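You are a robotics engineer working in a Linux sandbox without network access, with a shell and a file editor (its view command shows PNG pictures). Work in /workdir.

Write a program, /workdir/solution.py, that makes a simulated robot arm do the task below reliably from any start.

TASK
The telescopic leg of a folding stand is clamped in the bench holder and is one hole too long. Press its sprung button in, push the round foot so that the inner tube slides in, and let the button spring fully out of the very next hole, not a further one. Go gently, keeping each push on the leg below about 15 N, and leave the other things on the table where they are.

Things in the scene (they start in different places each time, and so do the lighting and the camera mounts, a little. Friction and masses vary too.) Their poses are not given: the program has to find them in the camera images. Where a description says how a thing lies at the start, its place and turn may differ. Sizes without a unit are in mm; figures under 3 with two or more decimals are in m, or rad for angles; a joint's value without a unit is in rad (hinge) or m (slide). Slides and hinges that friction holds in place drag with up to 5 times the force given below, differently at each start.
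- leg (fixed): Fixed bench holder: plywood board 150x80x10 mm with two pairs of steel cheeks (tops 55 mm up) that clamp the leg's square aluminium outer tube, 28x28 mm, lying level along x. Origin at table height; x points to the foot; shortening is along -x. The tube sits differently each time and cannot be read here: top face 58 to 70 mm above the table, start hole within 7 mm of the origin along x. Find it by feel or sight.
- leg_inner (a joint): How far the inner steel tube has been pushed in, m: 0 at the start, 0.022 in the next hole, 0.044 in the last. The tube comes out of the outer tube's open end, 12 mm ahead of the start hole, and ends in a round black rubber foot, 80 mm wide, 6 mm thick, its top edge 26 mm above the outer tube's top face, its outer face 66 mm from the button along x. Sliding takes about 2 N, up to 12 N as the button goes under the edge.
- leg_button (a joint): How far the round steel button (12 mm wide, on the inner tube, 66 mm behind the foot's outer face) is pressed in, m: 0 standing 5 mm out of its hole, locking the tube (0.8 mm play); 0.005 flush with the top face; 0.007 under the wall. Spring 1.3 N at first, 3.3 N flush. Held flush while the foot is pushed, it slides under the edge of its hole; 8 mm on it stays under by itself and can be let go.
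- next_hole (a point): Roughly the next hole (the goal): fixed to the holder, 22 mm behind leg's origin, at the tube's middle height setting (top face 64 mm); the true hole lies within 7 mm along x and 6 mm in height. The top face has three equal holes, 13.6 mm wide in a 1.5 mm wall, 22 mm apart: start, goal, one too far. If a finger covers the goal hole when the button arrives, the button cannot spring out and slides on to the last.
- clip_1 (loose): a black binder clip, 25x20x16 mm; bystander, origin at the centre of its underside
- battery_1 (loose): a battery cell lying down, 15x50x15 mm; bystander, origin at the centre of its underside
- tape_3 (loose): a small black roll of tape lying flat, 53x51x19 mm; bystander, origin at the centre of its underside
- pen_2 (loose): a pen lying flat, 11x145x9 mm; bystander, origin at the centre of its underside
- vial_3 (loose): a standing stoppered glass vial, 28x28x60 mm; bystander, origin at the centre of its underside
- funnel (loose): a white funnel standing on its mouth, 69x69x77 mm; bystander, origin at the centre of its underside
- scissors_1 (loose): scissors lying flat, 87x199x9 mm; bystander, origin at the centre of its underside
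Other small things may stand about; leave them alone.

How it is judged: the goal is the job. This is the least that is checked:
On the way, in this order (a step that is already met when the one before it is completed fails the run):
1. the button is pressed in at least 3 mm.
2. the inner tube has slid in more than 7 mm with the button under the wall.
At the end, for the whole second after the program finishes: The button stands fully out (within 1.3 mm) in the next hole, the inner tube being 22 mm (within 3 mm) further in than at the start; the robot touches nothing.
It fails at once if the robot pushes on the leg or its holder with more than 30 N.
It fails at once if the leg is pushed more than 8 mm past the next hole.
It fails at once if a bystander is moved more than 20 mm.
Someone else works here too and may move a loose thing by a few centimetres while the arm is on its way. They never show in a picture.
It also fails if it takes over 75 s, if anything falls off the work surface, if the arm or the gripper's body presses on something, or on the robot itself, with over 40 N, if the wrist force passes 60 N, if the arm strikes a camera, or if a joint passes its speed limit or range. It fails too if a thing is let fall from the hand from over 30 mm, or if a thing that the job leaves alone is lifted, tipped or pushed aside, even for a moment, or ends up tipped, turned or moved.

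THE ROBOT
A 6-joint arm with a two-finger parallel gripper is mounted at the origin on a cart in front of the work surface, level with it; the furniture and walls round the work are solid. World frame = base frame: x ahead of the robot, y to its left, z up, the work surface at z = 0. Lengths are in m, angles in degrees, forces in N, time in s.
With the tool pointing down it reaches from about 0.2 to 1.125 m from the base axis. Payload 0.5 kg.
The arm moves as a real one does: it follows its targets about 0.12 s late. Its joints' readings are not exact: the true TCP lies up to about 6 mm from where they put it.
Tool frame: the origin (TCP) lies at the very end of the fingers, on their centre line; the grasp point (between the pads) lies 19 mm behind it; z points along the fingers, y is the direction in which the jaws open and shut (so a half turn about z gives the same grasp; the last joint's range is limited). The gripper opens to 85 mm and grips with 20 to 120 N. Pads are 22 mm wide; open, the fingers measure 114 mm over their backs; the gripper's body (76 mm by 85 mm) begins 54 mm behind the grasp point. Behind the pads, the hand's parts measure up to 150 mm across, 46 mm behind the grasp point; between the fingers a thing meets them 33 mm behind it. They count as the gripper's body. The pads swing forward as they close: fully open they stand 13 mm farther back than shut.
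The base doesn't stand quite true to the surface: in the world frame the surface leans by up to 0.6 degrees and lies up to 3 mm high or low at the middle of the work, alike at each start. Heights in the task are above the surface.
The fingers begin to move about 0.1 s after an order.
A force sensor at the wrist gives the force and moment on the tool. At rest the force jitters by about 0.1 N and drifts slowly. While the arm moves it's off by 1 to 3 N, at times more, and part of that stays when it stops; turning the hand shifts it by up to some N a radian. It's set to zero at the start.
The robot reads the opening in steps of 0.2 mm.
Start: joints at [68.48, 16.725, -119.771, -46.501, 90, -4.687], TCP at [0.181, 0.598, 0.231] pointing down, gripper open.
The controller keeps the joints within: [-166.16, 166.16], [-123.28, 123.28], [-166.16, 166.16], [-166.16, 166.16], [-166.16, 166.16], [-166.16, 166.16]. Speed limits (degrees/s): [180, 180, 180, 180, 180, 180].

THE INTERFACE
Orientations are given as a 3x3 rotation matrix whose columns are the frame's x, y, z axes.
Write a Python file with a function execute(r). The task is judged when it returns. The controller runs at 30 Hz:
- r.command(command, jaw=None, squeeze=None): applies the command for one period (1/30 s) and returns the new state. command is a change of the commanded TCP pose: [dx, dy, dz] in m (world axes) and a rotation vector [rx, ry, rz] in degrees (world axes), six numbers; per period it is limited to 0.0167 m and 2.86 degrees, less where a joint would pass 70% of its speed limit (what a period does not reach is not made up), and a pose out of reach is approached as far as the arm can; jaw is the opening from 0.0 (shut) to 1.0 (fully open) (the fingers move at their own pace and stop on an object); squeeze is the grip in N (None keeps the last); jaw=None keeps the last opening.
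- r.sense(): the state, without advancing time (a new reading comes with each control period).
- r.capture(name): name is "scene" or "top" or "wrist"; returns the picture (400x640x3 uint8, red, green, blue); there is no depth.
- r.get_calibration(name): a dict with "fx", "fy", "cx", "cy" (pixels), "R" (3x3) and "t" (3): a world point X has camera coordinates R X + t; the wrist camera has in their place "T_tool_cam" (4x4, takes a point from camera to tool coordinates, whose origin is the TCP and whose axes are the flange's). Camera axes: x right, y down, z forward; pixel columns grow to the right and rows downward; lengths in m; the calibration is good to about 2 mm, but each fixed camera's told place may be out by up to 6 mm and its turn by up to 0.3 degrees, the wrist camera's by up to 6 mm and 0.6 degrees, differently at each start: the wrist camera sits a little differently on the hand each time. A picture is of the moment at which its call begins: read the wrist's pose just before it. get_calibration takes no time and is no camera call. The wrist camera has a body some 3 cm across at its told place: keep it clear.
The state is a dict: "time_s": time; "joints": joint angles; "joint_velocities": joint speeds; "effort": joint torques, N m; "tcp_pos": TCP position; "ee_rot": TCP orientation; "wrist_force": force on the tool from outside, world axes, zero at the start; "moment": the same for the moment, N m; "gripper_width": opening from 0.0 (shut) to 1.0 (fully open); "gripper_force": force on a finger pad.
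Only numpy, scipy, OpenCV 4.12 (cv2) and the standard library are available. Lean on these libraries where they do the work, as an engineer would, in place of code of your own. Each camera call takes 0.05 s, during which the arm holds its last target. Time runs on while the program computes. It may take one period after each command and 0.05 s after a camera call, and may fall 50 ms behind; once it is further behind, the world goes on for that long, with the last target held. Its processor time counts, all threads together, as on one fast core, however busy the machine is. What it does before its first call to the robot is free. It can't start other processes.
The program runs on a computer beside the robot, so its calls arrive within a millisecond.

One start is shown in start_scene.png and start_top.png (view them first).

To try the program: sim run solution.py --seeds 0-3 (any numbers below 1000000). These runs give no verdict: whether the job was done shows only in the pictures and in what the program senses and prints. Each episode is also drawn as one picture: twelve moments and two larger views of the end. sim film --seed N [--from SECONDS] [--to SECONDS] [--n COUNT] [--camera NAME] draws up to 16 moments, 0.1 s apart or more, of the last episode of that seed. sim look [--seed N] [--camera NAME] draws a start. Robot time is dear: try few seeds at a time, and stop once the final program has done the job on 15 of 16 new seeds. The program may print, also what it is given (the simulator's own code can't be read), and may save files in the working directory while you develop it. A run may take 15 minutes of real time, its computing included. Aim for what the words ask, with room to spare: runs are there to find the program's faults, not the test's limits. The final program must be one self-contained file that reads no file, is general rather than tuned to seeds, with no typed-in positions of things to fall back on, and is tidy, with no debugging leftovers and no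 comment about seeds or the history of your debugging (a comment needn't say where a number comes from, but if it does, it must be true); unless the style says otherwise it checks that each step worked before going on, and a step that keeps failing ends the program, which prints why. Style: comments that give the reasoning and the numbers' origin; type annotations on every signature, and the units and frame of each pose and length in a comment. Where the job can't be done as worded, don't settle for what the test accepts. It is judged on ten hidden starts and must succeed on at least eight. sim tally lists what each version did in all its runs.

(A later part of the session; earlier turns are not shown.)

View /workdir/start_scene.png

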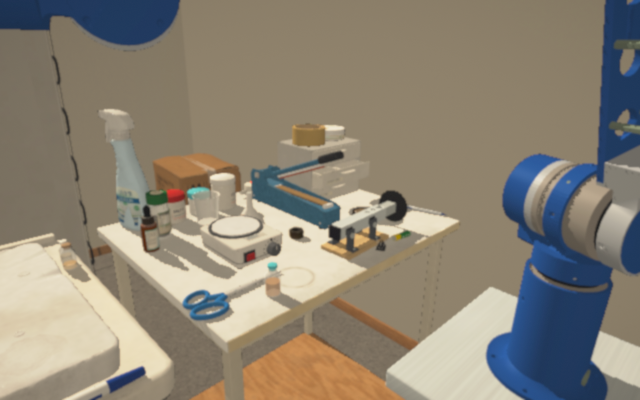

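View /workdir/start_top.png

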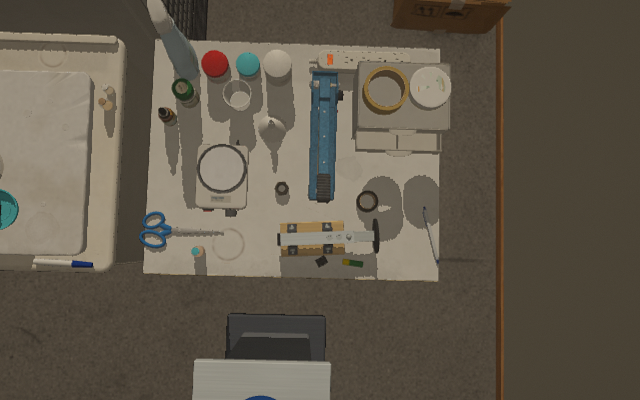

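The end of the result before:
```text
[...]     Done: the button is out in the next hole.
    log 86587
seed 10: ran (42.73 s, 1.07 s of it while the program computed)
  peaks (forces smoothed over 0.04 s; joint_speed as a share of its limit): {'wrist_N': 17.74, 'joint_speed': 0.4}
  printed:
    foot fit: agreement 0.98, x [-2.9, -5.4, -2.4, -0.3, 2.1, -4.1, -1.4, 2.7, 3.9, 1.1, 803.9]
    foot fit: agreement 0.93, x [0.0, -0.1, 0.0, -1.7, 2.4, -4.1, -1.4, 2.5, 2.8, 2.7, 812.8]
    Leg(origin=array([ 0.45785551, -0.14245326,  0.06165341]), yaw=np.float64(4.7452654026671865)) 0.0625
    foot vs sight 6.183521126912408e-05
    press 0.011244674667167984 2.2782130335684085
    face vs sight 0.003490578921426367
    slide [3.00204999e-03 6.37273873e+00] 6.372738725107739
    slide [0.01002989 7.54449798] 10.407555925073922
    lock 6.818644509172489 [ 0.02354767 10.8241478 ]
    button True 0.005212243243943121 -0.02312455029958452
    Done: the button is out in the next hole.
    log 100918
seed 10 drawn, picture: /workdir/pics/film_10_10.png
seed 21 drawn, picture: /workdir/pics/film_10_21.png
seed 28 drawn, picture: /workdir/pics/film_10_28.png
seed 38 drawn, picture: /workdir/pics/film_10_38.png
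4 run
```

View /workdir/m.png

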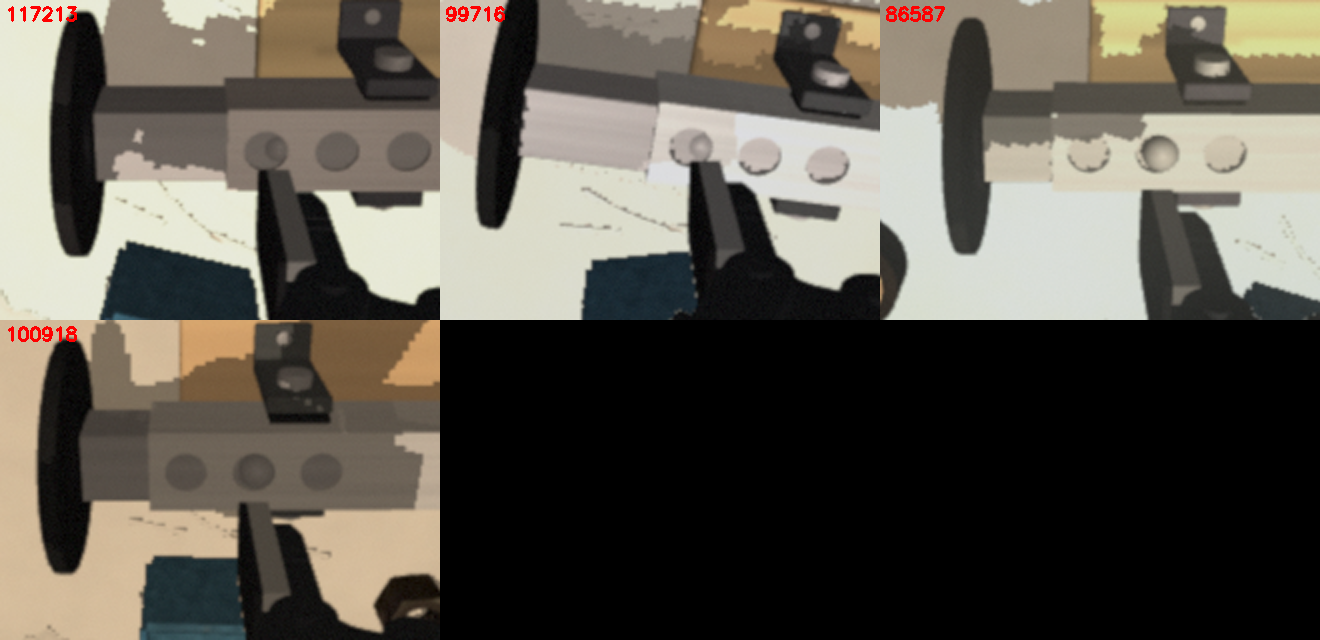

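```bash
cd /workdir; cat > dev/sl.py <<'E'
import sys,pickle,numpy as np
np.set_printoptions(precision=2,suppress=True,linewidth=170,floatmode='fixed',sign=' ')
log,pics=pickle.load(open(f'dev/log_{sys.argv[1]}.pkl','rb'))
R=log[-1][1]['ee_rot']; B=np.column_stack([-R[:,1],-R[:,0],[0,0,1]])
T=np.array([s['time_s'] for c,s in log]);F=np.array([s['wrist_force'] for c,s in log]);M=np.array([s['moment'] for c,s in log])
i0=np.argmax((T>15)&(F[:,2]-F[np.searchsorted(T,16),2]>4.3)); f0=F[i0-110:i0-90].mean(0); m0=M[i0-110:i0-90].mean(0)
p0=log[i0][1]['tcp_pos']
for i in range(i0-6,min(len(T),i0+int(float(sys.argv[2])*30)),int(sys.argv[3])):
    c,s=log[i]; print('%.2f'%T[i],'cmd',(c-p0)@B*1e3,'pos',(s['tcp_pos']-p0)@B*1e3,'F',(F[i]-f0)@B,'|%.1f|'%np.linalg.norm(F[i]-f0),'My %.2f'%((M[i]-m0)@B)[1],'w %.1f g %.1f'%(s['gripper_width']*85,s['gripper_force']))
print('peak',T[np.linalg.norm(F,axis=1).argmax()],f0)
E
python3 dev/sl.py 117213 5.5 4; python3 dev/sl.py 99716 5 4;python3 dev/sl.py 86587 12 6;python3 dev/sl.py 100918 12 6
```

```text
21.05 cmd [ 0.53 -0.56 -1.05] pos [-0.01 -0.02  0.49] F [ 0.46  0.62  2.90] |3.0| My 0.01 w 62.5 g 1.5
21.18 cmd [ 0.53 -0.56 -1.39] pos [-0.01 -0.02  0.15] F [ 0.56  0.53  3.15] |3.2| My 0.03 w 62.5 g 1.5
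21.32 cmd [ 0.43 -0.56 -1.60] pos [ 0.02  0.03 -0.04] F [-0.42 -0.95  6.51] |6.6| My 0.34 w 62.5 g 3.2
21.45 cmd [ 0.03 -0.56 -1.40] pos [-0.00 -0.00 -0.02] F [ 0.27  0.10  5.70] |5.7| My 0.16 w 62.5 g 2.8
21.58 cmd [-0.37 -0.56 -1.25] pos [-0.02 -0.03 -0.01] F [ 0.84  0.18  5.62] |5.7| My 0.08 w 62.5 g 2.8
21.72 cmd [-0.77 -0.56 -1.12] pos [-0.03 -0.06 -0.00] F [ 1.04  0.44  5.47] |5.6| My -0.00 w 62.5 g 2.7
21.85 cmd [-1.17 -0.56 -1.01] pos [-0.04 -0.10  0.01] F [ 1.25  0.96  5.19] |5.4| My -0.05 w 62.5 g 2.6
21.98 cmd [-1.57 -0.56 -0.91] pos [-0.05 -0.14  0.02] F [ 1.81  1.16  4.73] |5.2| My -0.15 w 62.5 g 2.5
22.12 cmd [-1.97 -0.56 -0.83] pos [-0.08 -0.19  0.02] F [ 2.87  2.06  5.28] |6.4| My -0.31 w 62.5 g 2.6
22.25 cmd [-2.37 -0.56 -0.72] pos [-0.11 -0.16  0.05] F [ 3.42  1.25  5.02] |6.2| My -0.45 w 62.5 g 2.6
22.38 cmd [-2.77 -0.56 -0.62] pos [-0.22 -0.18  0.07] F [ 4.58  1.19  5.02] |6.9| My -0.63 w 62.5 g 2.6
22.52 cmd [-3.17 -0.56 -0.54] pos [-0.27 -0.20  0.09] F [ 5.19  1.22  4.95] |7.3| My -0.73 w 62.5 g 2.5
22.65 cmd [-3.57 -0.56 -0.45] pos [-0.33 -0.22  0.09] F [ 6.06  1.24  5.40] |8.2| My -0.90 w 62.5 g 2.7
22.78 cmd [-3.97 -0.56 -0.34] pos [-0.59 -0.25  0.10] F [ 6.09  0.93  5.67] |8.4| My -0.93 w 62.5 g 2.9
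22.92 cmd [-4.37 -0.56 -0.19] pos [-0.69 -0.26  0.11] F [ 6.77  0.72  5.69] |8.9| My -1.05 w 62.5 g 2.9
23.05 cmd [-4.77 -0.56  0.00] pos [-0.87 -0.28  0.09] F [ 7.16  0.58  6.68] |9.8| My -1.08 w 62.5 g 3.3
23.18 cmd [-5.17 -0.56  0.25] pos [-0.90 -0.28  0.10] F [ 7.82  0.41  6.92] |10.4| My -1.21 w 62.5 g 3.5
23.32 cmd [-5.57 -0.56  0.53] pos [-0.93 -0.28  0.11] F [ 8.59  0.23  7.19] |11.2| My -1.35 w 62.5 g 3.6
23.45 cmd [-5.97 -0.56  0.83] pos [-1.10 -0.29  0.09] F [ 8.60  0.56  8.16] |11.9| My -1.32 w 62.5 g 4.1
23.58 cmd [-6.37 -0.56  1.22] pos [-1.12 -0.28  0.10] F [ 9.70 -0.15  8.29] |12.8| My -1.48 w 62.5 g 4.8
23.72 cmd [-6.77 -0.56  1.61] pos [-1.13 -0.28  0.10] F [10.35 -0.50  8.28] |13.3| My -1.56 w 62.5 g 5.3
23.85 cmd [-7.17 -0.56  1.84] pos [-1.51 -0.34  0.21] F [ 10.11   1.68   3.30] |10.8| My -1.55 w 62.5 g 4.9
23.98 cmd [-7.57 -0.56  1.77] pos [-2.10 -0.35  0.20] F [ 10.54   1.26   4.13] |11.4| My -1.59 w 62.5 g 5.0
24.12 cmd [-7.97 -0.56  1.79] pos [-2.44 -0.34  0.19] F [ 10.70   1.16   4.32] |11.6| My -1.63 w 62.5 g 5.1
24.25 cmd [-8.37 -0.56  1.81] pos [-2.85 -0.35  0.19] F [ 10.60   1.38   4.36] |11.5| My -1.61 w 62.5 g 5.0
24.38 cmd [-8.77 -0.56  1.84] pos [-3.30 -0.35  0.19] F [ 10.34   1.32   4.39] |11.3| My -1.60 w 62.5 g 4.9
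24.52 cmd [-9.17 -0.56  1.86] pos [-3.75 -0.36  0.19] F [ 10.20   1.49   4.41] |11.2| My -1.60 w 62.5 g 4.9
24.65 cmd [-9.57 -0.56  1.90] pos [-4.18 -0.36  0.19] F [ 10.41   1.55   4.53] |11.5| My -1.61 w 62.5 g 4.8
24.78 cmd [-9.97 -0.56  2.06] pos [-4.56 -0.37  0.20] F [ 10.96   1.51   3.80] |11.7| My -1.67 w 62.5 g 5.1
24.92 cmd [-10.37  -0.56   2.22] pos [-4.98 -0.40  0.23] F [ 10.80   2.03   2.33] |11.2| My -1.73 w 62.5 g 5.4
25.05 cmd [-10.77  -0.56   2.27] pos [-5.28 -0.41  0.25] F [ 11.75   2.32   1.20] |12.0| My -1.87 w 62.5 g 5.9
25.18 cmd [-11.17  -0.56   2.27] pos [-5.46 -0.40  0.26] F [ 12.86   1.96   1.13] |13.1| My -2.05 w 62.5 g 6.4
25.32 cmd [-11.57  -0.56   2.26] pos [-5.66 -0.41  0.26] F [ 13.09   1.82   1.20] |13.3| My -2.10 w 62.5 g 6.5
25.45 cmd [-11.97  -0.56   2.24] pos [-5.74 -0.41  0.27] F [ 14.10   1.90   1.04] |14.3| My -2.22 w 62.5 g 6.9
25.58 cmd [-5.36 -0.41  1.20] pos [-5.69 -0.49  0.26] F [ 9.59  4.27  0.81] |10.5| My -1.43 w 62.5 g 5.4
25.72 cmd [-4.87 -0.41  2.43] pos [-5.69 -0.56  0.24] F [ 8.60  3.56  1.70] |9.5| My -1.33 w 62.5 g 5.2
25.85 cmd [-4.37 -0.41  3.67] pos [-5.74 -0.71  0.24] F [ 9.80  3.46  1.51] |10.5| My -1.69 w 62.5 g 5.0
25.98 cmd [-3.88 -0.41  4.91] pos [-5.85 -0.90  0.52] F [ 9.87  6.12 -3.96] |12.3| My -1.53 w 62.5 g 5.0
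26.12 cmd [-3.38 -0.41  6.15] pos [-5.93 -1.22  0.86] F [10.19  6.81 -6.95] |14.1| My -1.45 w 62.5 g 5.0
26.25 cmd [-2.89 -0.41  7.39] pos [-5.97 -1.86  1.50] F [ 9.81  5.69 -7.65] |13.7| My -1.41 w 62.5 g 4.9
26.38 cmd [-2.39 -0.41  8.62] pos [-5.99 -2.54  2.29] F [ 9.06  4.53 -8.06] |12.9| My -1.33 w 62.5 g 4.6
26.52 cmd [-1.90 -0.41  9.86] pos [-6.00 -3.16  3.15] F [ 8.32  3.64 -8.10] |12.2| My -1.23 w 62.5 g 4.2
26.65 cmd [-1.40 -0.41 11.10] pos [-6.00 -3.72  4.07] F [ 7.89  3.13 -7.90] |11.6| My -1.13 w 62.5 g 3.8
peak 25.45 [-0.22  0.02  0.09]
20.95 cmd [ 0.92 -0.20 -1.05] pos [ 0.02  0.04  0.42] F [-3.59 -2.12  1.60] |4.5| My 0.80 w 64.8 g 1.5
21.08 cmd [ 0.92 -0.20 -1.38] pos [ 0.00 -0.02  0.12] F [-3.58 -1.21  1.96] |4.3| My 0.78 w 64.8 g 1.5
21.22 cmd [ 0.83 -0.19 -1.60] pos [ 0.00  0.04 -0.05] F [-3.83 -2.94  5.11] |7.0| My 0.97 w 64.8 g 3.3
21.35 cmd [ 0.43 -0.13 -1.37] pos [ 0.01  0.06 -0.05] F [-3.91 -3.57  5.82] |7.9| My 1.00 w 64.8 g 3.5
21.48 cmd [ 0.03 -0.07 -1.12] pos [ 0.01  0.06 -0.06] F [-3.89 -3.55  5.95] |8.0| My 1.00 w 64.8 g 3.5
21.62 cmd [-0.36 -0.01 -0.87] pos [ 0.01  0.06 -0.05] F [-3.81 -3.56  5.78] |7.8| My 1.00 w 64.8 g 3.5
21.75 cmd [-0.76  0.04 -0.62] pos [ 0.01  0.05 -0.06] F [-4.11 -3.78  6.08] |8.3| My 1.00 w 64.8 g 3.6
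21.88 cmd [-1.15  0.10 -0.34] pos [-0.01 -0.02 -0.06] F [-3.60 -2.88  6.15] |7.7| My 0.94 w 64.8 g 3.7
22.02 cmd [-1.55  0.16 -0.06] pos [-0.01 -0.04 -0.07] F [-3.45 -3.26  6.21] |7.8| My 0.92 w 64.8 g 3.8
22.15 cmd [-1.94  0.22  0.24] pos [-0.00 -0.05 -0.08] F [-3.41 -3.60  6.44] |8.1| My 0.92 w 64.8 g 3.9
22.28 cmd [-2.34  0.28  0.56] pos [-0.00 -0.07 -0.08] F [-3.19 -3.81  6.64] |8.3| My 0.92 w 64.8 g 3.9
22.42 cmd [-2.74  0.34  0.96] pos [-0.02 -0.13 -0.13] F [-3.02 -3.28  8.39] |9.5| My 0.92 w 64.8 g 4.8
22.55 cmd [-3.13  0.40  1.51] pos [-0.04 -0.17 -0.18] F [-2.71 -2.98 10.09] |10.9| My 0.92 w 64.8 g 5.6
22.68 cmd [-3.53  0.45  2.22] pos [-0.09 -0.21 -0.19] F [-1.29 -2.43 11.34] |11.7| My 0.70 w 64.8 g 6.4
22.82 cmd [-3.92  0.51  2.67] pos [-0.17 -0.43  0.01] F [-0.06  1.07  4.45] |4.6| My 0.26 w 64.8 g 2.8
22.95 cmd [-4.32  0.57  2.75] pos [-0.31 -0.55  0.05] F [ 0.92  1.96  3.60] |4.2| My 0.05 w 64.8 g 2.4
23.08 cmd [-4.71  0.63  2.60] pos [-0.74 -0.90  0.45] F [ 5.32  3.44 -2.60] |6.8| My -0.68 w 64.8 g 3.9
23.22 cmd [-5.11  0.69  2.32] pos [-1.27 -0.83  0.51] F [ 5.31  3.06 -2.80] |6.7| My -0.65 w 64.8 g 4.0
23.35 cmd [-5.50  0.75  2.04] pos [-1.69 -0.76  0.51] F [ 5.31  3.14 -2.84] |6.8| My -0.64 w 64.8 g 4.0
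23.48 cmd [-5.90  0.80  1.76] pos [-2.09 -0.70  0.51] F [ 5.25  3.01 -2.50] |6.5| My -0.65 w 64.8 g 4.1
23.62 cmd [-6.30  0.86  1.48] pos [-2.48 -0.63  0.51] F [ 5.38  2.67 -2.40] |6.5| My -0.64 w 64.8 g 4.1
23.75 cmd [-6.69  0.92  1.20] pos [-2.87 -0.57  0.50] F [ 5.52  2.56 -2.60] |6.6| My -0.64 w 64.8 g 4.1
23.88 cmd [-7.09  0.98  0.92] pos [-3.25 -0.51  0.50] F [ 5.42  2.31 -2.40] |6.4| My -0.68 w 64.8 g 4.1
24.02 cmd [-7.48  1.04  0.64] pos [-3.46 -0.46  0.52] F [ 5.99  1.98 -3.78] |7.4| My -0.70 w 64.8 g 4.1
24.15 cmd [-7.88  1.10  0.36] pos [-3.66 -0.42  0.54] F [ 6.27  1.68 -4.68] |8.0| My -0.78 w 64.8 g 4.2
24.28 cmd [-8.28  1.15  0.08] pos [-3.83 -0.38  0.55] F [ 6.89  1.23 -5.75] |9.1| My -0.84 w 64.8 g 4.3
24.42 cmd [-8.67  1.21 -0.20] pos [-4.01 -0.35  0.57] F [ 7.42  0.97 -7.00] |10.2| My -0.93 w 64.8 g 4.5
24.55 cmd [-9.07  1.27 -0.48] pos [-4.17 -0.31  0.59] F [ 7.86  0.51 -7.93] |11.2| My -1.00 w 64.8 g 4.6
24.68 cmd [-9.46  1.33 -0.76] pos [-4.30 -0.28  0.61] F [ 8.59  0.26 -9.03] |12.5| My -1.08 w 64.8 g 4.9
24.82 cmd [-9.86  1.39 -1.04] pos [-4.50 -0.24  0.62] F [  9.03  -0.14 -10.35] |13.7| My -1.13 w 64.8 g 5.0
24.95 cmd [-10.25   1.45  -1.32] pos [-4.64 -0.11  0.44] F [ 8.39 -1.90 -6.37] |10.7| My -1.19 w 64.8 g 5.2
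25.08 cmd [-10.65   1.50  -1.60] pos [-4.80 -0.02  0.38] F [ 9.09 -3.69 -3.75] |10.5| My -1.23 w 64.8 g 5.9
25.22 cmd [-11.05   1.56  -1.88] pos [-4.84 -0.01  0.37] F [10.15 -3.97 -1.95] |11.1| My -1.31 w 64.8 g 7.4
25.35 cmd [-11.44   1.62  -2.02] pos [-4.87  0.01  0.37] F [11.32 -5.05 -0.10] |12.4| My -1.36 w 64.8 g 8.9
25.48 cmd [-11.84   1.68  -2.04] pos [-4.89  0.02  0.38] F [12.33 -5.44  0.43] |13.5| My -1.44 w 64.8 g 9.8
25.62 cmd [-4.66 -0.02  1.00] pos [-4.74 -0.01  0.36] F [ 5.10 -2.59 -0.76] |5.8| My -0.37 w 64.8 g 5.9
25.75 cmd [-4.16 -0.10  2.24] pos [-4.62 -0.30  0.22] F [ 1.42 -0.65  0.43] |1.6| My -0.20 w 64.8 g 1.5
25.88 cmd [-3.67 -0.17  3.47] pos [-4.80 -0.88  0.98] F [ 3.80  1.33 -4.84] |6.3| My -0.45 w 64.8 g 2.4
26.02 cmd [-3.18 -0.24  4.71] pos [-4.86 -1.27  2.21] F [ 2.58  0.17 -5.41] |6.0| My -0.30 w 64.8 g 2.0
peak 25.55 [-0.20 -1.35  1.43]
21.62 cmd [ 0.68 -0.66 -1.05] pos [-0.05 -0.01  0.42] F [-2.88  0.09  2.90] |4.1| My 0.60 w 62.5 g 1.5
21.82 cmd [ 0.68 -0.66 -1.55] pos [ 0.00  0.00  0.00] F [-3.84 -0.18  5.03] |6.3| My 0.86 w 62.5 g 2.5
22.02 cmd [ 0.08 -0.66 -1.39] pos [-0.03 -0.03  0.03] F [-2.89  0.48  4.96] |5.8| My 0.68 w 62.5 g 2.5
22.23 cmd [-0.52 -0.66 -1.30] pos [-0.07 -0.06  0.04] F [-1.66  1.31  4.46] |4.9| My 0.46 w 62.5 g 2.3
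22.43 cmd [-1.12 -0.66 -1.27] pos [-0.16 -0.14  0.06] F [-0.63  2.35  4.49] |5.1| My 0.26 w 62.5 g 2.2
22.62 cmd [-1.72 -0.66 -1.21] pos [-0.28 -0.28  0.06] F [ 0.95  3.47  4.83] |6.0| My -0.03 w 62.5 g 2.4
22.82 cmd [-2.32 -0.66 -1.09] pos [-0.40 -0.38  0.07] F [ 2.37  4.19  5.05] |7.0| My -0.31 w 62.5 g 2.5
23.02 cmd [-2.92 -0.66 -0.95] pos [-0.49 -0.47  0.08] F [ 2.96  4.55  5.15] |7.5| My -0.39 w 62.5 g 2.6
23.23 cmd [-3.52 -0.66 -0.79] pos [-0.57 -0.58  0.09] F [ 3.45  4.47  5.35] |7.8| My -0.47 w 62.5 g 2.7
23.43 cmd [-4.12 -0.66 -0.58] pos [-0.67 -0.69  0.08] F [ 4.01  4.59  5.86] |8.5| My -0.58 w 62.5 g 3.0
23.62 cmd [-4.72 -0.66 -0.28] pos [-0.76 -0.72  0.10] F [ 5.20  4.22  6.63] |9.4| My -0.78 w 62.5 g 3.3
23.82 cmd [-5.32 -0.66  0.06] pos [-0.77 -0.71  0.11] F [ 5.81  3.93  6.54] |9.6| My -0.86 w 62.5 g 3.6
24.02 cmd [-5.92 -0.66  0.30] pos [-0.82 -0.74  0.13] F [ 7.86  4.59  5.28] |10.5| My -1.17 w 62.5 g 4.3
24.23 cmd [-6.52 -0.66  0.44] pos [-0.84 -0.75  0.15] F [ 9.32  4.86  4.65] |11.5| My -1.38 w 62.5 g 4.8
24.43 cmd [-7.12 -0.66  0.53] pos [-1.01 -0.77  0.15] F [ 9.92  4.77  4.77] |12.0| My -1.48 w 62.5 g 5.2
24.62 cmd [-7.72 -0.66  0.63] pos [-1.21 -0.77  0.15] F [ 10.59   4.55   5.23] |12.7| My -1.56 w 62.5 g 5.7
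24.82 cmd [-8.32 -0.66  0.78] pos [-1.38 -0.78  0.16] F [ 11.21   4.30   5.81] |13.3| My -1.65 w 62.5 g 6.1
25.02 cmd [-8.92 -0.66  1.02] pos [-1.64 -0.81  0.21] F [ 10.57   4.27   4.51] |12.3| My -1.53 w 62.5 g 5.6
25.23 cmd [-9.52 -0.66  1.09] pos [-3.39 -0.89  0.21] F [ 9.27  5.06  4.75] |11.6| My -1.37 w 62.5 g 5.2
25.43 cmd [-10.12  -0.66   1.22] pos [-4.12 -0.91  0.21] F [ 9.69  5.25  4.35] |11.9| My -1.49 w 62.5 g 5.3
25.62 cmd [-10.72  -0.66   1.51] pos [-4.65 -0.97  0.25] F [ 10.77   5.19   2.15] |12.2| My -1.70 w 62.5 g 5.7
25.82 cmd [-11.32  -0.66   1.57] pos [-5.10 -1.01  0.26] F [ 11.41   5.39   1.56] |12.7| My -1.86 w 62.5 g 5.9
26.02 cmd [-11.92  -0.66   1.59] pos [-5.74 -1.01  0.26] F [ 11.01   5.50   1.86] |12.4| My -1.77 w 62.5 g 5.7
26.23 cmd [-12.52  -0.66   1.68] pos [-6.68 -1.02  0.25] F [ 10.04   5.78   2.18] |11.8| My -1.60 w 62.5 g 5.1
26.43 cmd [-13.12  -0.66   1.84] pos [-7.86 -1.06  0.24] F [ 8.57  6.20  3.02] |11.0| My -1.40 w 62.5 g 4.3
26.62 cmd [-13.72  -0.66   2.10] pos [-9.13 -1.11  0.23] F [ 7.39  5.80  3.05] |9.9| My -1.27 w 62.5 g 3.7
26.82 cmd [-14.32  -0.66   2.30] pos [-10.25  -1.19   0.24] F [ 6.64  6.11  2.55] |9.4| My -1.20 w 62.5 g 3.4
27.02 cmd [-14.92  -0.66   2.44] pos [-10.99  -1.20   0.28] F [ 6.74  6.40  2.05] |9.5| My -1.20 w 62.5 g 3.4
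27.23 cmd [-10.51  -1.20   1.87] pos [-11.17  -1.30   0.22] F [ 5.71  4.96  2.54] |8.0| My -1.02 w 62.5 g 2.8
27.43 cmd [-9.94 -1.20  3.79] pos [-11.20  -1.35   0.19] F [ 6.42  4.97  3.95] |9.0| My -1.19 w 62.5 g 3.2
27.62 cmd [-9.36 -1.20  5.70] pos [-12.26  -1.91   0.51] F [ 6.44  6.26 -1.61] |9.1| My -1.07 w 62.5 g 3.4
27.82 cmd [-8.79 -1.20  7.62] pos [-13.17  -2.64   0.99] F [ 6.47  4.77 -4.52] |9.2| My -1.04 w 62.5 g 3.3
28.02 cmd [-8.21 -1.20  9.54] pos [-13.88  -3.30   1.83] F [ 5.90  3.12 -5.89] |8.9| My -0.98 w 62.5 g 3.1
28.23 cmd [-7.64 -1.20 11.45] pos [-13.95  -4.10   3.26] F [ 5.65  1.79 -5.62] |8.2| My -0.90 w 62.5 g 2.8
28.43 cmd [-7.06 -1.20 13.37] pos [-13.95  -4.69   4.75] F [ 4.76  1.10 -5.07] |7.0| My -0.76 w 62.5 g 2.4
28.62 cmd [-6.49 -1.20 15.28] pos [-12.83  -3.83   8.98] F [-0.20  0.27 -0.84] |0.9| My 0.02 w 62.5 g 0.0
28.82 cmd [-6.39 -1.20 15.60] pos [-8.74 -1.42 15.15] F [ 0.26  0.41 -0.33] |0.6| My -0.01 w 62.5 g 0.0
29.02 cmd [-6.39 -1.20 15.60] pos [-7.45 -0.92 16.62] F [-0.15  0.16 -0.19] |0.3| My -0.00 w 62.5 g 0.0
29.23 cmd [-6.39 -1.20 15.60] pos [-7.10 -0.79 16.85] F [-0.13 -0.07 -0.03] |0.1| My -0.00 w 62.5 g 0.0
29.43 cmd [-6.39 -1.20 15.60] pos [-7.00 -0.71 16.90] F [-0.16  0.02 -0.09] |0.2| My 0.00 w 62.5 g 0.0
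29.62 cmd [-7.06 -1.20 15.60] pos [-6.98 -0.69 16.96] F [-0.22  0.13 -0.01] |0.3| My 0.00 w 62.5 g 0.0
29.82 cmd [-7.86 -1.20 15.60] pos [-6.94 -0.65 17.13] F [ 0.05  0.26 -0.05] |0.3| My -0.01 w 62.5 g 0.0
30.02 cmd [-8.66 -1.20 15.60] pos [-6.90 -0.62 17.31] F [-0.17 -0.04 -0.06] |0.2| My 0.00 w 62.5 g 0.0
30.23 cmd [-9.46 -1.20 15.60] pos [-7.24 -0.86 17.43] F [-0.23 -0.08  0.13] |0.3| My 0.00 w 62.5 g 0.0
30.43 cmd [-10.26  -1.20  15.60] pos [-9.16 -1.48 16.94] F [ 0.00  0.07  0.01] |0.1| My 0.01 w 62.5 g 0.0
30.62 cmd [-11.06  -1.20  15.60] pos [-10.87  -0.93  16.83] F [-0.09  0.35 -0.40] |0.5| My 0.00 w 62.5 g 0.0
30.82 cmd [-11.86  -1.20  15.60] pos [-12.04  -0.63  16.80] F [-0.02  0.26 -0.22] |0.3| My 0.00 w 62.5 g 0.0
31.02 cmd [-12.66  -1.20  15.60] pos [-12.92  -0.59  16.79] F [ 0.19  0.23 -0.19] |0.3| My 0.00 w 62.5 g 0.0
31.23 cmd [-13.46  -1.20  15.60] pos [-13.60  -0.61  16.82] F [ 0.91 -0.17 -0.78] |1.2| My -0.17 w 62.5 g 0.5
31.43 cmd [-14.26  -1.20  15.60] pos [-13.68  -0.59  16.89] F [ 3.84  0.24 -2.84] |4.8| My -0.61 w 62.5 g 1.9
31.62 cmd [-15.06  -1.20  15.60] pos [-13.80  -0.57  16.95] F [ 6.98  0.52 -5.06] |8.6| My -1.08 w 62.5 g 3.4
31.82 cmd [-15.86  -1.20  15.60] pos [-14.40  -0.57  16.95] F [ 6.81  0.65 -5.17] |8.6| My -1.07 w 62.5 g 3.4
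32.02 cmd [-16.66  -1.20  15.60] pos [-15.22  -0.56  16.95] F [ 6.47  0.29 -4.73] |8.0| My -1.02 w 62.5 g 3.2
32.23 cmd [-17.46  -1.20  15.60] pos [-16.10  -0.56  16.96] F [ 6.37  0.71 -4.50] |7.8| My -1.01 w 62.5 g 3.2
32.42 cmd [-18.26  -1.20  15.60] pos [-17.03  -0.56  16.95] F [ 5.93  0.46 -4.13] |7.2| My -0.95 w 62.5 g 3.0
32.62 cmd [-19.06  -1.20  15.60] pos [-18.00  -0.57  16.94] F [ 5.29  0.35 -4.03] |6.7| My -0.85 w 62.5 g 2.6
32.83 cmd [-19.86  -1.20  15.60] pos [-19.03  -0.57  16.94] F [ 4.91  0.72 -3.41] |6.0| My -0.76 w 62.5 g 2.3
33.02 cmd [-20.66  -1.20  15.60] pos [-20.52  -0.59  16.94] F [ 3.77  0.41 -2.45] |4.5| My -0.65 w 62.5 g 2.0
33.23 cmd [-21.33  -1.20  15.60] pos [-21.72  -0.59  16.93] F [ 3.15  0.29 -1.41] |3.5| My -0.51 w 62.5 g 1.5
33.42 cmd [-21.93  -1.20  15.60] pos [-21.99  -0.58  16.95] F [ 4.51  0.21 -2.44] |5.1| My -0.75 w 62.5 g 2.2
33.62 cmd [-22.53  -1.20  15.60] pos [-22.25  -0.57  16.97] F [ 5.67  0.55 -2.84] |6.4| My -0.91 w 62.5 g 2.7
peak 35.0917 [ 0.05  0.04  0.09]
19.68 cmd [ 0.85 -0.48 -1.07] pos [-0.02 -0.05  0.43] F [-2.09 -0.45  3.04] |3.7| My 0.49 w 62.5 g 1.5
19.88 cmd [ 0.85 -0.48 -1.57] pos [ 0.00  0.00  0.00] F [-2.34 -1.41  5.40] |6.1| My 0.68 w 62.5 g 2.7
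20.08 cmd [ 0.25 -0.48 -1.35] pos [-0.02 -0.03  0.01] F [-2.05 -0.79  5.55] |6.0| My 0.61 w 62.5 g 2.8
20.28 cmd [-0.35 -0.48 -1.12] pos [-0.03 -0.08 -0.00] F [-1.78 -0.52  5.95] |6.2| My 0.54 w 62.5 g 3.0
20.48 cmd [-0.95 -0.48 -0.84] pos [-0.03 -0.13 -0.00] F [-1.49 -0.26  6.31] |6.5| My 0.52 w 62.5 g 3.1
20.68 cmd [-1.55 -0.48 -0.51] pos [-0.03 -0.18 -0.01] F [-1.26 -0.07  6.58] |6.7| My 0.49 w 62.5 g 3.3
20.88 cmd [-2.15 -0.48 -0.15] pos [-0.05 -0.23 -0.02] F [-0.95  0.17  6.91] |7.0| My 0.45 w 62.5 g 3.4
21.08 cmd [-2.75 -0.48  0.25] pos [-0.04 -0.28 -0.03] F [-0.85  0.57  7.33] |7.4| My 0.43 w 62.5 g 3.6
21.28 cmd [-3.35 -0.48  0.70] pos [-0.05 -0.32 -0.04] F [-0.40  0.62  7.48] |7.5| My 0.36 w 62.5 g 3.7
21.48 cmd [-3.95 -0.48  1.20] pos [-0.06 -0.37 -0.04] F [-0.26  0.97  7.73] |7.8| My 0.35 w 62.5 g 3.9
21.68 cmd [-4.55 -0.48  1.72] pos [-0.08 -0.40 -0.04] F [ 0.04  0.93  8.16] |8.2| My 0.24 w 62.5 g 4.1
21.88 cmd [-5.15 -0.48  2.33] pos [-0.13 -0.38 -0.01] F [ 1.77  0.39  9.02] |9.2| My 0.02 w 62.5 g 4.5
22.08 cmd [-5.75 -0.48  2.51] pos [-0.76 -0.77  0.20] F [ 4.81  2.48  1.86] |5.7| My -0.74 w 62.5 g 2.9
22.28 cmd [-6.35 -0.48  2.11] pos [-2.24 -0.88  0.58] F [ 5.70  3.32 -0.43] |6.6| My -0.74 w 62.5 g 3.6
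22.48 cmd [-6.95 -0.48  1.69] pos [-2.92 -0.87  0.53] F [ 5.69  2.81  1.23] |6.5| My -0.79 w 62.5 g 3.6
22.68 cmd [-7.55 -0.48  1.37] pos [-3.43 -0.87  0.48] F [ 5.83  2.54  2.48] |6.8| My -0.85 w 62.5 g 3.7
22.88 cmd [-8.15 -0.48  1.03] pos [-3.83 -0.87  0.52] F [ 6.43  2.55  0.66] |6.9| My -0.93 w 62.5 g 3.9
23.08 cmd [-8.75 -0.48  0.87] pos [-4.13 -0.89  0.53] F [ 7.40  2.80 -0.47] |7.9| My -1.07 w 62.5 g 4.2
23.28 cmd [-9.35 -0.48  0.52] pos [-4.39 -0.91  0.55] F [ 8.55  2.99 -2.20] |9.3| My -1.23 w 62.5 g 4.6
23.48 cmd [-9.95 -0.48  0.10] pos [-4.64 -0.94  0.59] F [ 9.71  3.54 -4.52] |11.3| My -1.39 w 62.5 g 4.9
23.68 cmd [-10.55  -0.48  -0.32] pos [-4.93 -0.96  0.62] F [10.46  3.96 -6.60] |13.0| My -1.53 w 62.5 g 5.2
23.88 cmd [-11.15  -0.48  -0.74] pos [-5.66 -0.97  0.62] F [ 9.36  4.45 -7.25] |12.6| My -1.28 w 62.5 g 4.5
24.08 cmd [-11.75  -0.48  -1.16] pos [-6.58 -0.97  0.62] F [ 8.16  4.27 -7.23] |11.7| My -1.10 w 62.5 g 4.0
24.28 cmd [-12.35  -0.48  -1.58] pos [-7.38 -0.98  0.66] F [ 7.92  4.21 -6.58] |11.1| My -1.03 w 62.5 g 3.7
24.48 cmd [-12.95  -0.48  -2.00] pos [-8.09 -0.99  0.70] F [ 7.28  3.36 -6.15] |10.1| My -0.96 w 62.5 g 3.5
24.68 cmd [-13.55  -0.48  -2.42] pos [-8.62 -0.89  0.58] F [ 6.88  1.97 -2.61] |7.6| My -1.02 w 62.5 g 3.3
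24.88 cmd [-14.15  -0.49  -2.79] pos [-9.02 -0.82  0.49] F [ 6.74  1.00 -0.20] |6.8| My -1.09 w 62.5 g 3.3
25.08 cmd [-14.75  -0.49  -2.92] pos [-9.49 -0.77  0.46] F [ 6.87  0.48  0.70] |6.9| My -1.13 w 62.5 g 3.4
25.28 cmd [-15.35  -0.49  -3.00] pos [-9.99 -0.74  0.45] F [ 7.00  0.28  0.87] |7.1| My -1.18 w 62.5 g 3.5
25.48 cmd [-15.95  -0.49  -3.03] pos [-10.51  -0.73   0.45] F [ 7.47 -0.06  1.53] |7.6| My -1.20 w 62.5 g 3.6
25.68 cmd [-10.76  -0.71   0.76] pos [-10.94  -0.71   0.44] F [ 6.59  0.04  1.76] |6.8| My -1.09 w 62.5 g 3.3
25.88 cmd [-10.18  -0.71   2.68] pos [-11.09  -1.85   0.29] F [ 5.73  5.34  0.57] |7.9| My -0.92 w 62.5 g 2.7
26.08 cmd [-9.61 -0.71  4.60] pos [-11.24  -2.86   0.76] F [ 6.13  4.97 -3.22] |8.5| My -0.94 w 62.5 g 3.1
26.28 cmd [-9.03 -0.71  6.51] pos [-11.28  -3.97   1.76] F [ 5.47  2.58 -4.33] |7.4| My -0.75 w 62.5 g 2.6
26.48 cmd [-8.46 -0.71  8.43] pos [-11.27  -4.83   3.31] F [ 3.90  0.63 -3.63] |5.4| My -0.50 w 62.5 g 1.7
26.68 cmd [-7.89 -0.71 10.34] pos [-11.16  -3.44   7.75] F [ 0.04  0.62  0.16] |0.6| My 0.01 w 62.5 g 0.0
26.88 cmd [-7.60 -0.71 11.30] pos [-9.31 -0.87 12.01] F [ 0.22 -0.14 -0.20] |0.3| My -0.00 w 62.5 g 0.0
27.08 cmd [-7.60 -0.71 11.30] pos [-8.65 -0.46 12.64] F [ 0.09 -0.18 -0.22] |0.3| My -0.00 w 62.5 g 0.0
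27.28 cmd [-7.60 -0.71 11.30] pos [-8.43 -0.36 12.69] F [-0.07 -0.10 -0.13] |0.2| My -0.01 w 62.5 g 0.0
27.48 cmd [-7.60 -0.71 11.30] pos [-8.37 -0.31 12.71] F [ 0.04 -0.13 -0.15] |0.2| My 0.00 w 62.5 g 0.0
27.68 cmd [-8.00 -0.71 11.30] pos [-8.36 -0.30 12.71] F [ 0.06 -0.08 -0.04] |0.1| My -0.01 w 62.5 g 0.0
27.88 cmd [-8.80 -0.71 11.30] pos [-8.36 -0.31 12.71] F [ 0.01 -0.10 -0.31] |0.3| My -0.00 w 62.5 g 0.0
28.08 cmd [-9.60 -0.71 11.30] pos [-8.36 -0.31 12.71] F [ 0.03 -0.07 -0.26] |0.3| My -0.00 w 62.5 g 0.0
28.28 cmd [-10.40  -0.71  11.30] pos [-8.67 -0.18 12.71] F [-0.07 -0.02  0.04] |0.1| My -0.00 w 62.5 g 0.0
28.48 cmd [-11.20  -0.71  11.30] pos [-10.26   0.47  12.71] F [ 0.00 -0.01 -0.13] |0.1| My -0.00 w 62.5 g 0.0
28.68 cmd [-12.00  -0.71  11.30] pos [-11.17   1.01  12.93] F [ 3.43  0.84 -1.80] |4.0| My -0.56 w 62.5 g 1.7
28.88 cmd [-12.80  -0.71  11.30] pos [-11.25   0.97  12.98] F [ 6.49  2.62 -4.10] |8.1| My -1.03 w 62.5 g 3.3
29.08 cmd [-13.60  -0.71  11.30] pos [-11.74   0.99  12.97] F [ 6.84  2.54 -4.04] |8.3| My -1.08 w 62.5 g 3.4
29.28 cmd [-14.40  -0.71  11.30] pos [-12.48   1.01  12.95] F [ 6.84  1.89 -3.14] |7.8| My -1.11 w 62.5 g 3.4
29.48 cmd [-15.20  -0.71  11.30] pos [-13.19   1.03  12.92] F [ 6.74  2.05 -2.37] |7.4| My -1.12 w 62.5 g 3.4
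29.68 cmd [-16.00  -0.71  11.30] pos [-13.90   1.04  12.90] F [ 6.79  1.60 -1.86] |7.2| My -1.15 w 62.5 g 3.4
29.88 cmd [-16.80  -0.71  11.30] pos [-14.61   1.06  12.88] F [ 6.85  1.40 -1.03] |7.1| My -1.17 w 62.5 g 3.4
30.08 cmd [-17.60  -0.71  11.30] pos [-15.39   1.08  12.85] F [ 6.71  1.09 -0.28] |6.8| My -1.17 w 62.5 g 3.3
30.28 cmd [-18.40  -0.71  11.30] pos [-16.20   1.10  12.82] F [ 6.64  1.06  0.73] |6.8| My -1.15 w 62.5 g 3.2
30.48 cmd [-19.20  -0.71  11.30] pos [-17.01   1.11  12.79] F [ 6.21  0.67  1.90] |6.5| My -1.12 w 62.5 g 3.0
30.68 cmd [-20.00  -0.71  11.30] pos [-18.11   1.04  12.88] F [ 5.37  1.99 -1.18] |5.9| My -0.91 w 62.5 g 2.6
30.88 cmd [-20.80  -0.71  11.30] pos [-19.11   1.03  12.88] F [ 4.81  2.02 -0.72] |5.3| My -0.80 w 62.5 g 2.4
31.08 cmd [-21.60  -0.71  11.30] pos [-20.23   0.98  12.90] F [ 3.88  3.23 -1.45] |5.3| My -0.70 w 62.5 g 2.1
31.28 cmd [-22.30  -0.71  11.30] pos [-21.73   0.97  12.93] F [ 3.50  3.47 -0.45] |4.9| My -0.59 w 62.5 g 1.7
31.48 cmd [-22.90  -0.71  11.30] pos [-22.23   0.98  12.98] F [ 5.59  3.85 -1.55] |7.0| My -0.93 w 62.5 g 2.7
31.68 cmd [-23.50  -0.71  11.30] pos [-22.71   0.98  12.99] F [ 5.53  4.01 -1.91] |7.1| My -0.91 w 62.5 g 2.7
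peak 32.9833 [ 0.30 -0.37  0.01]
```

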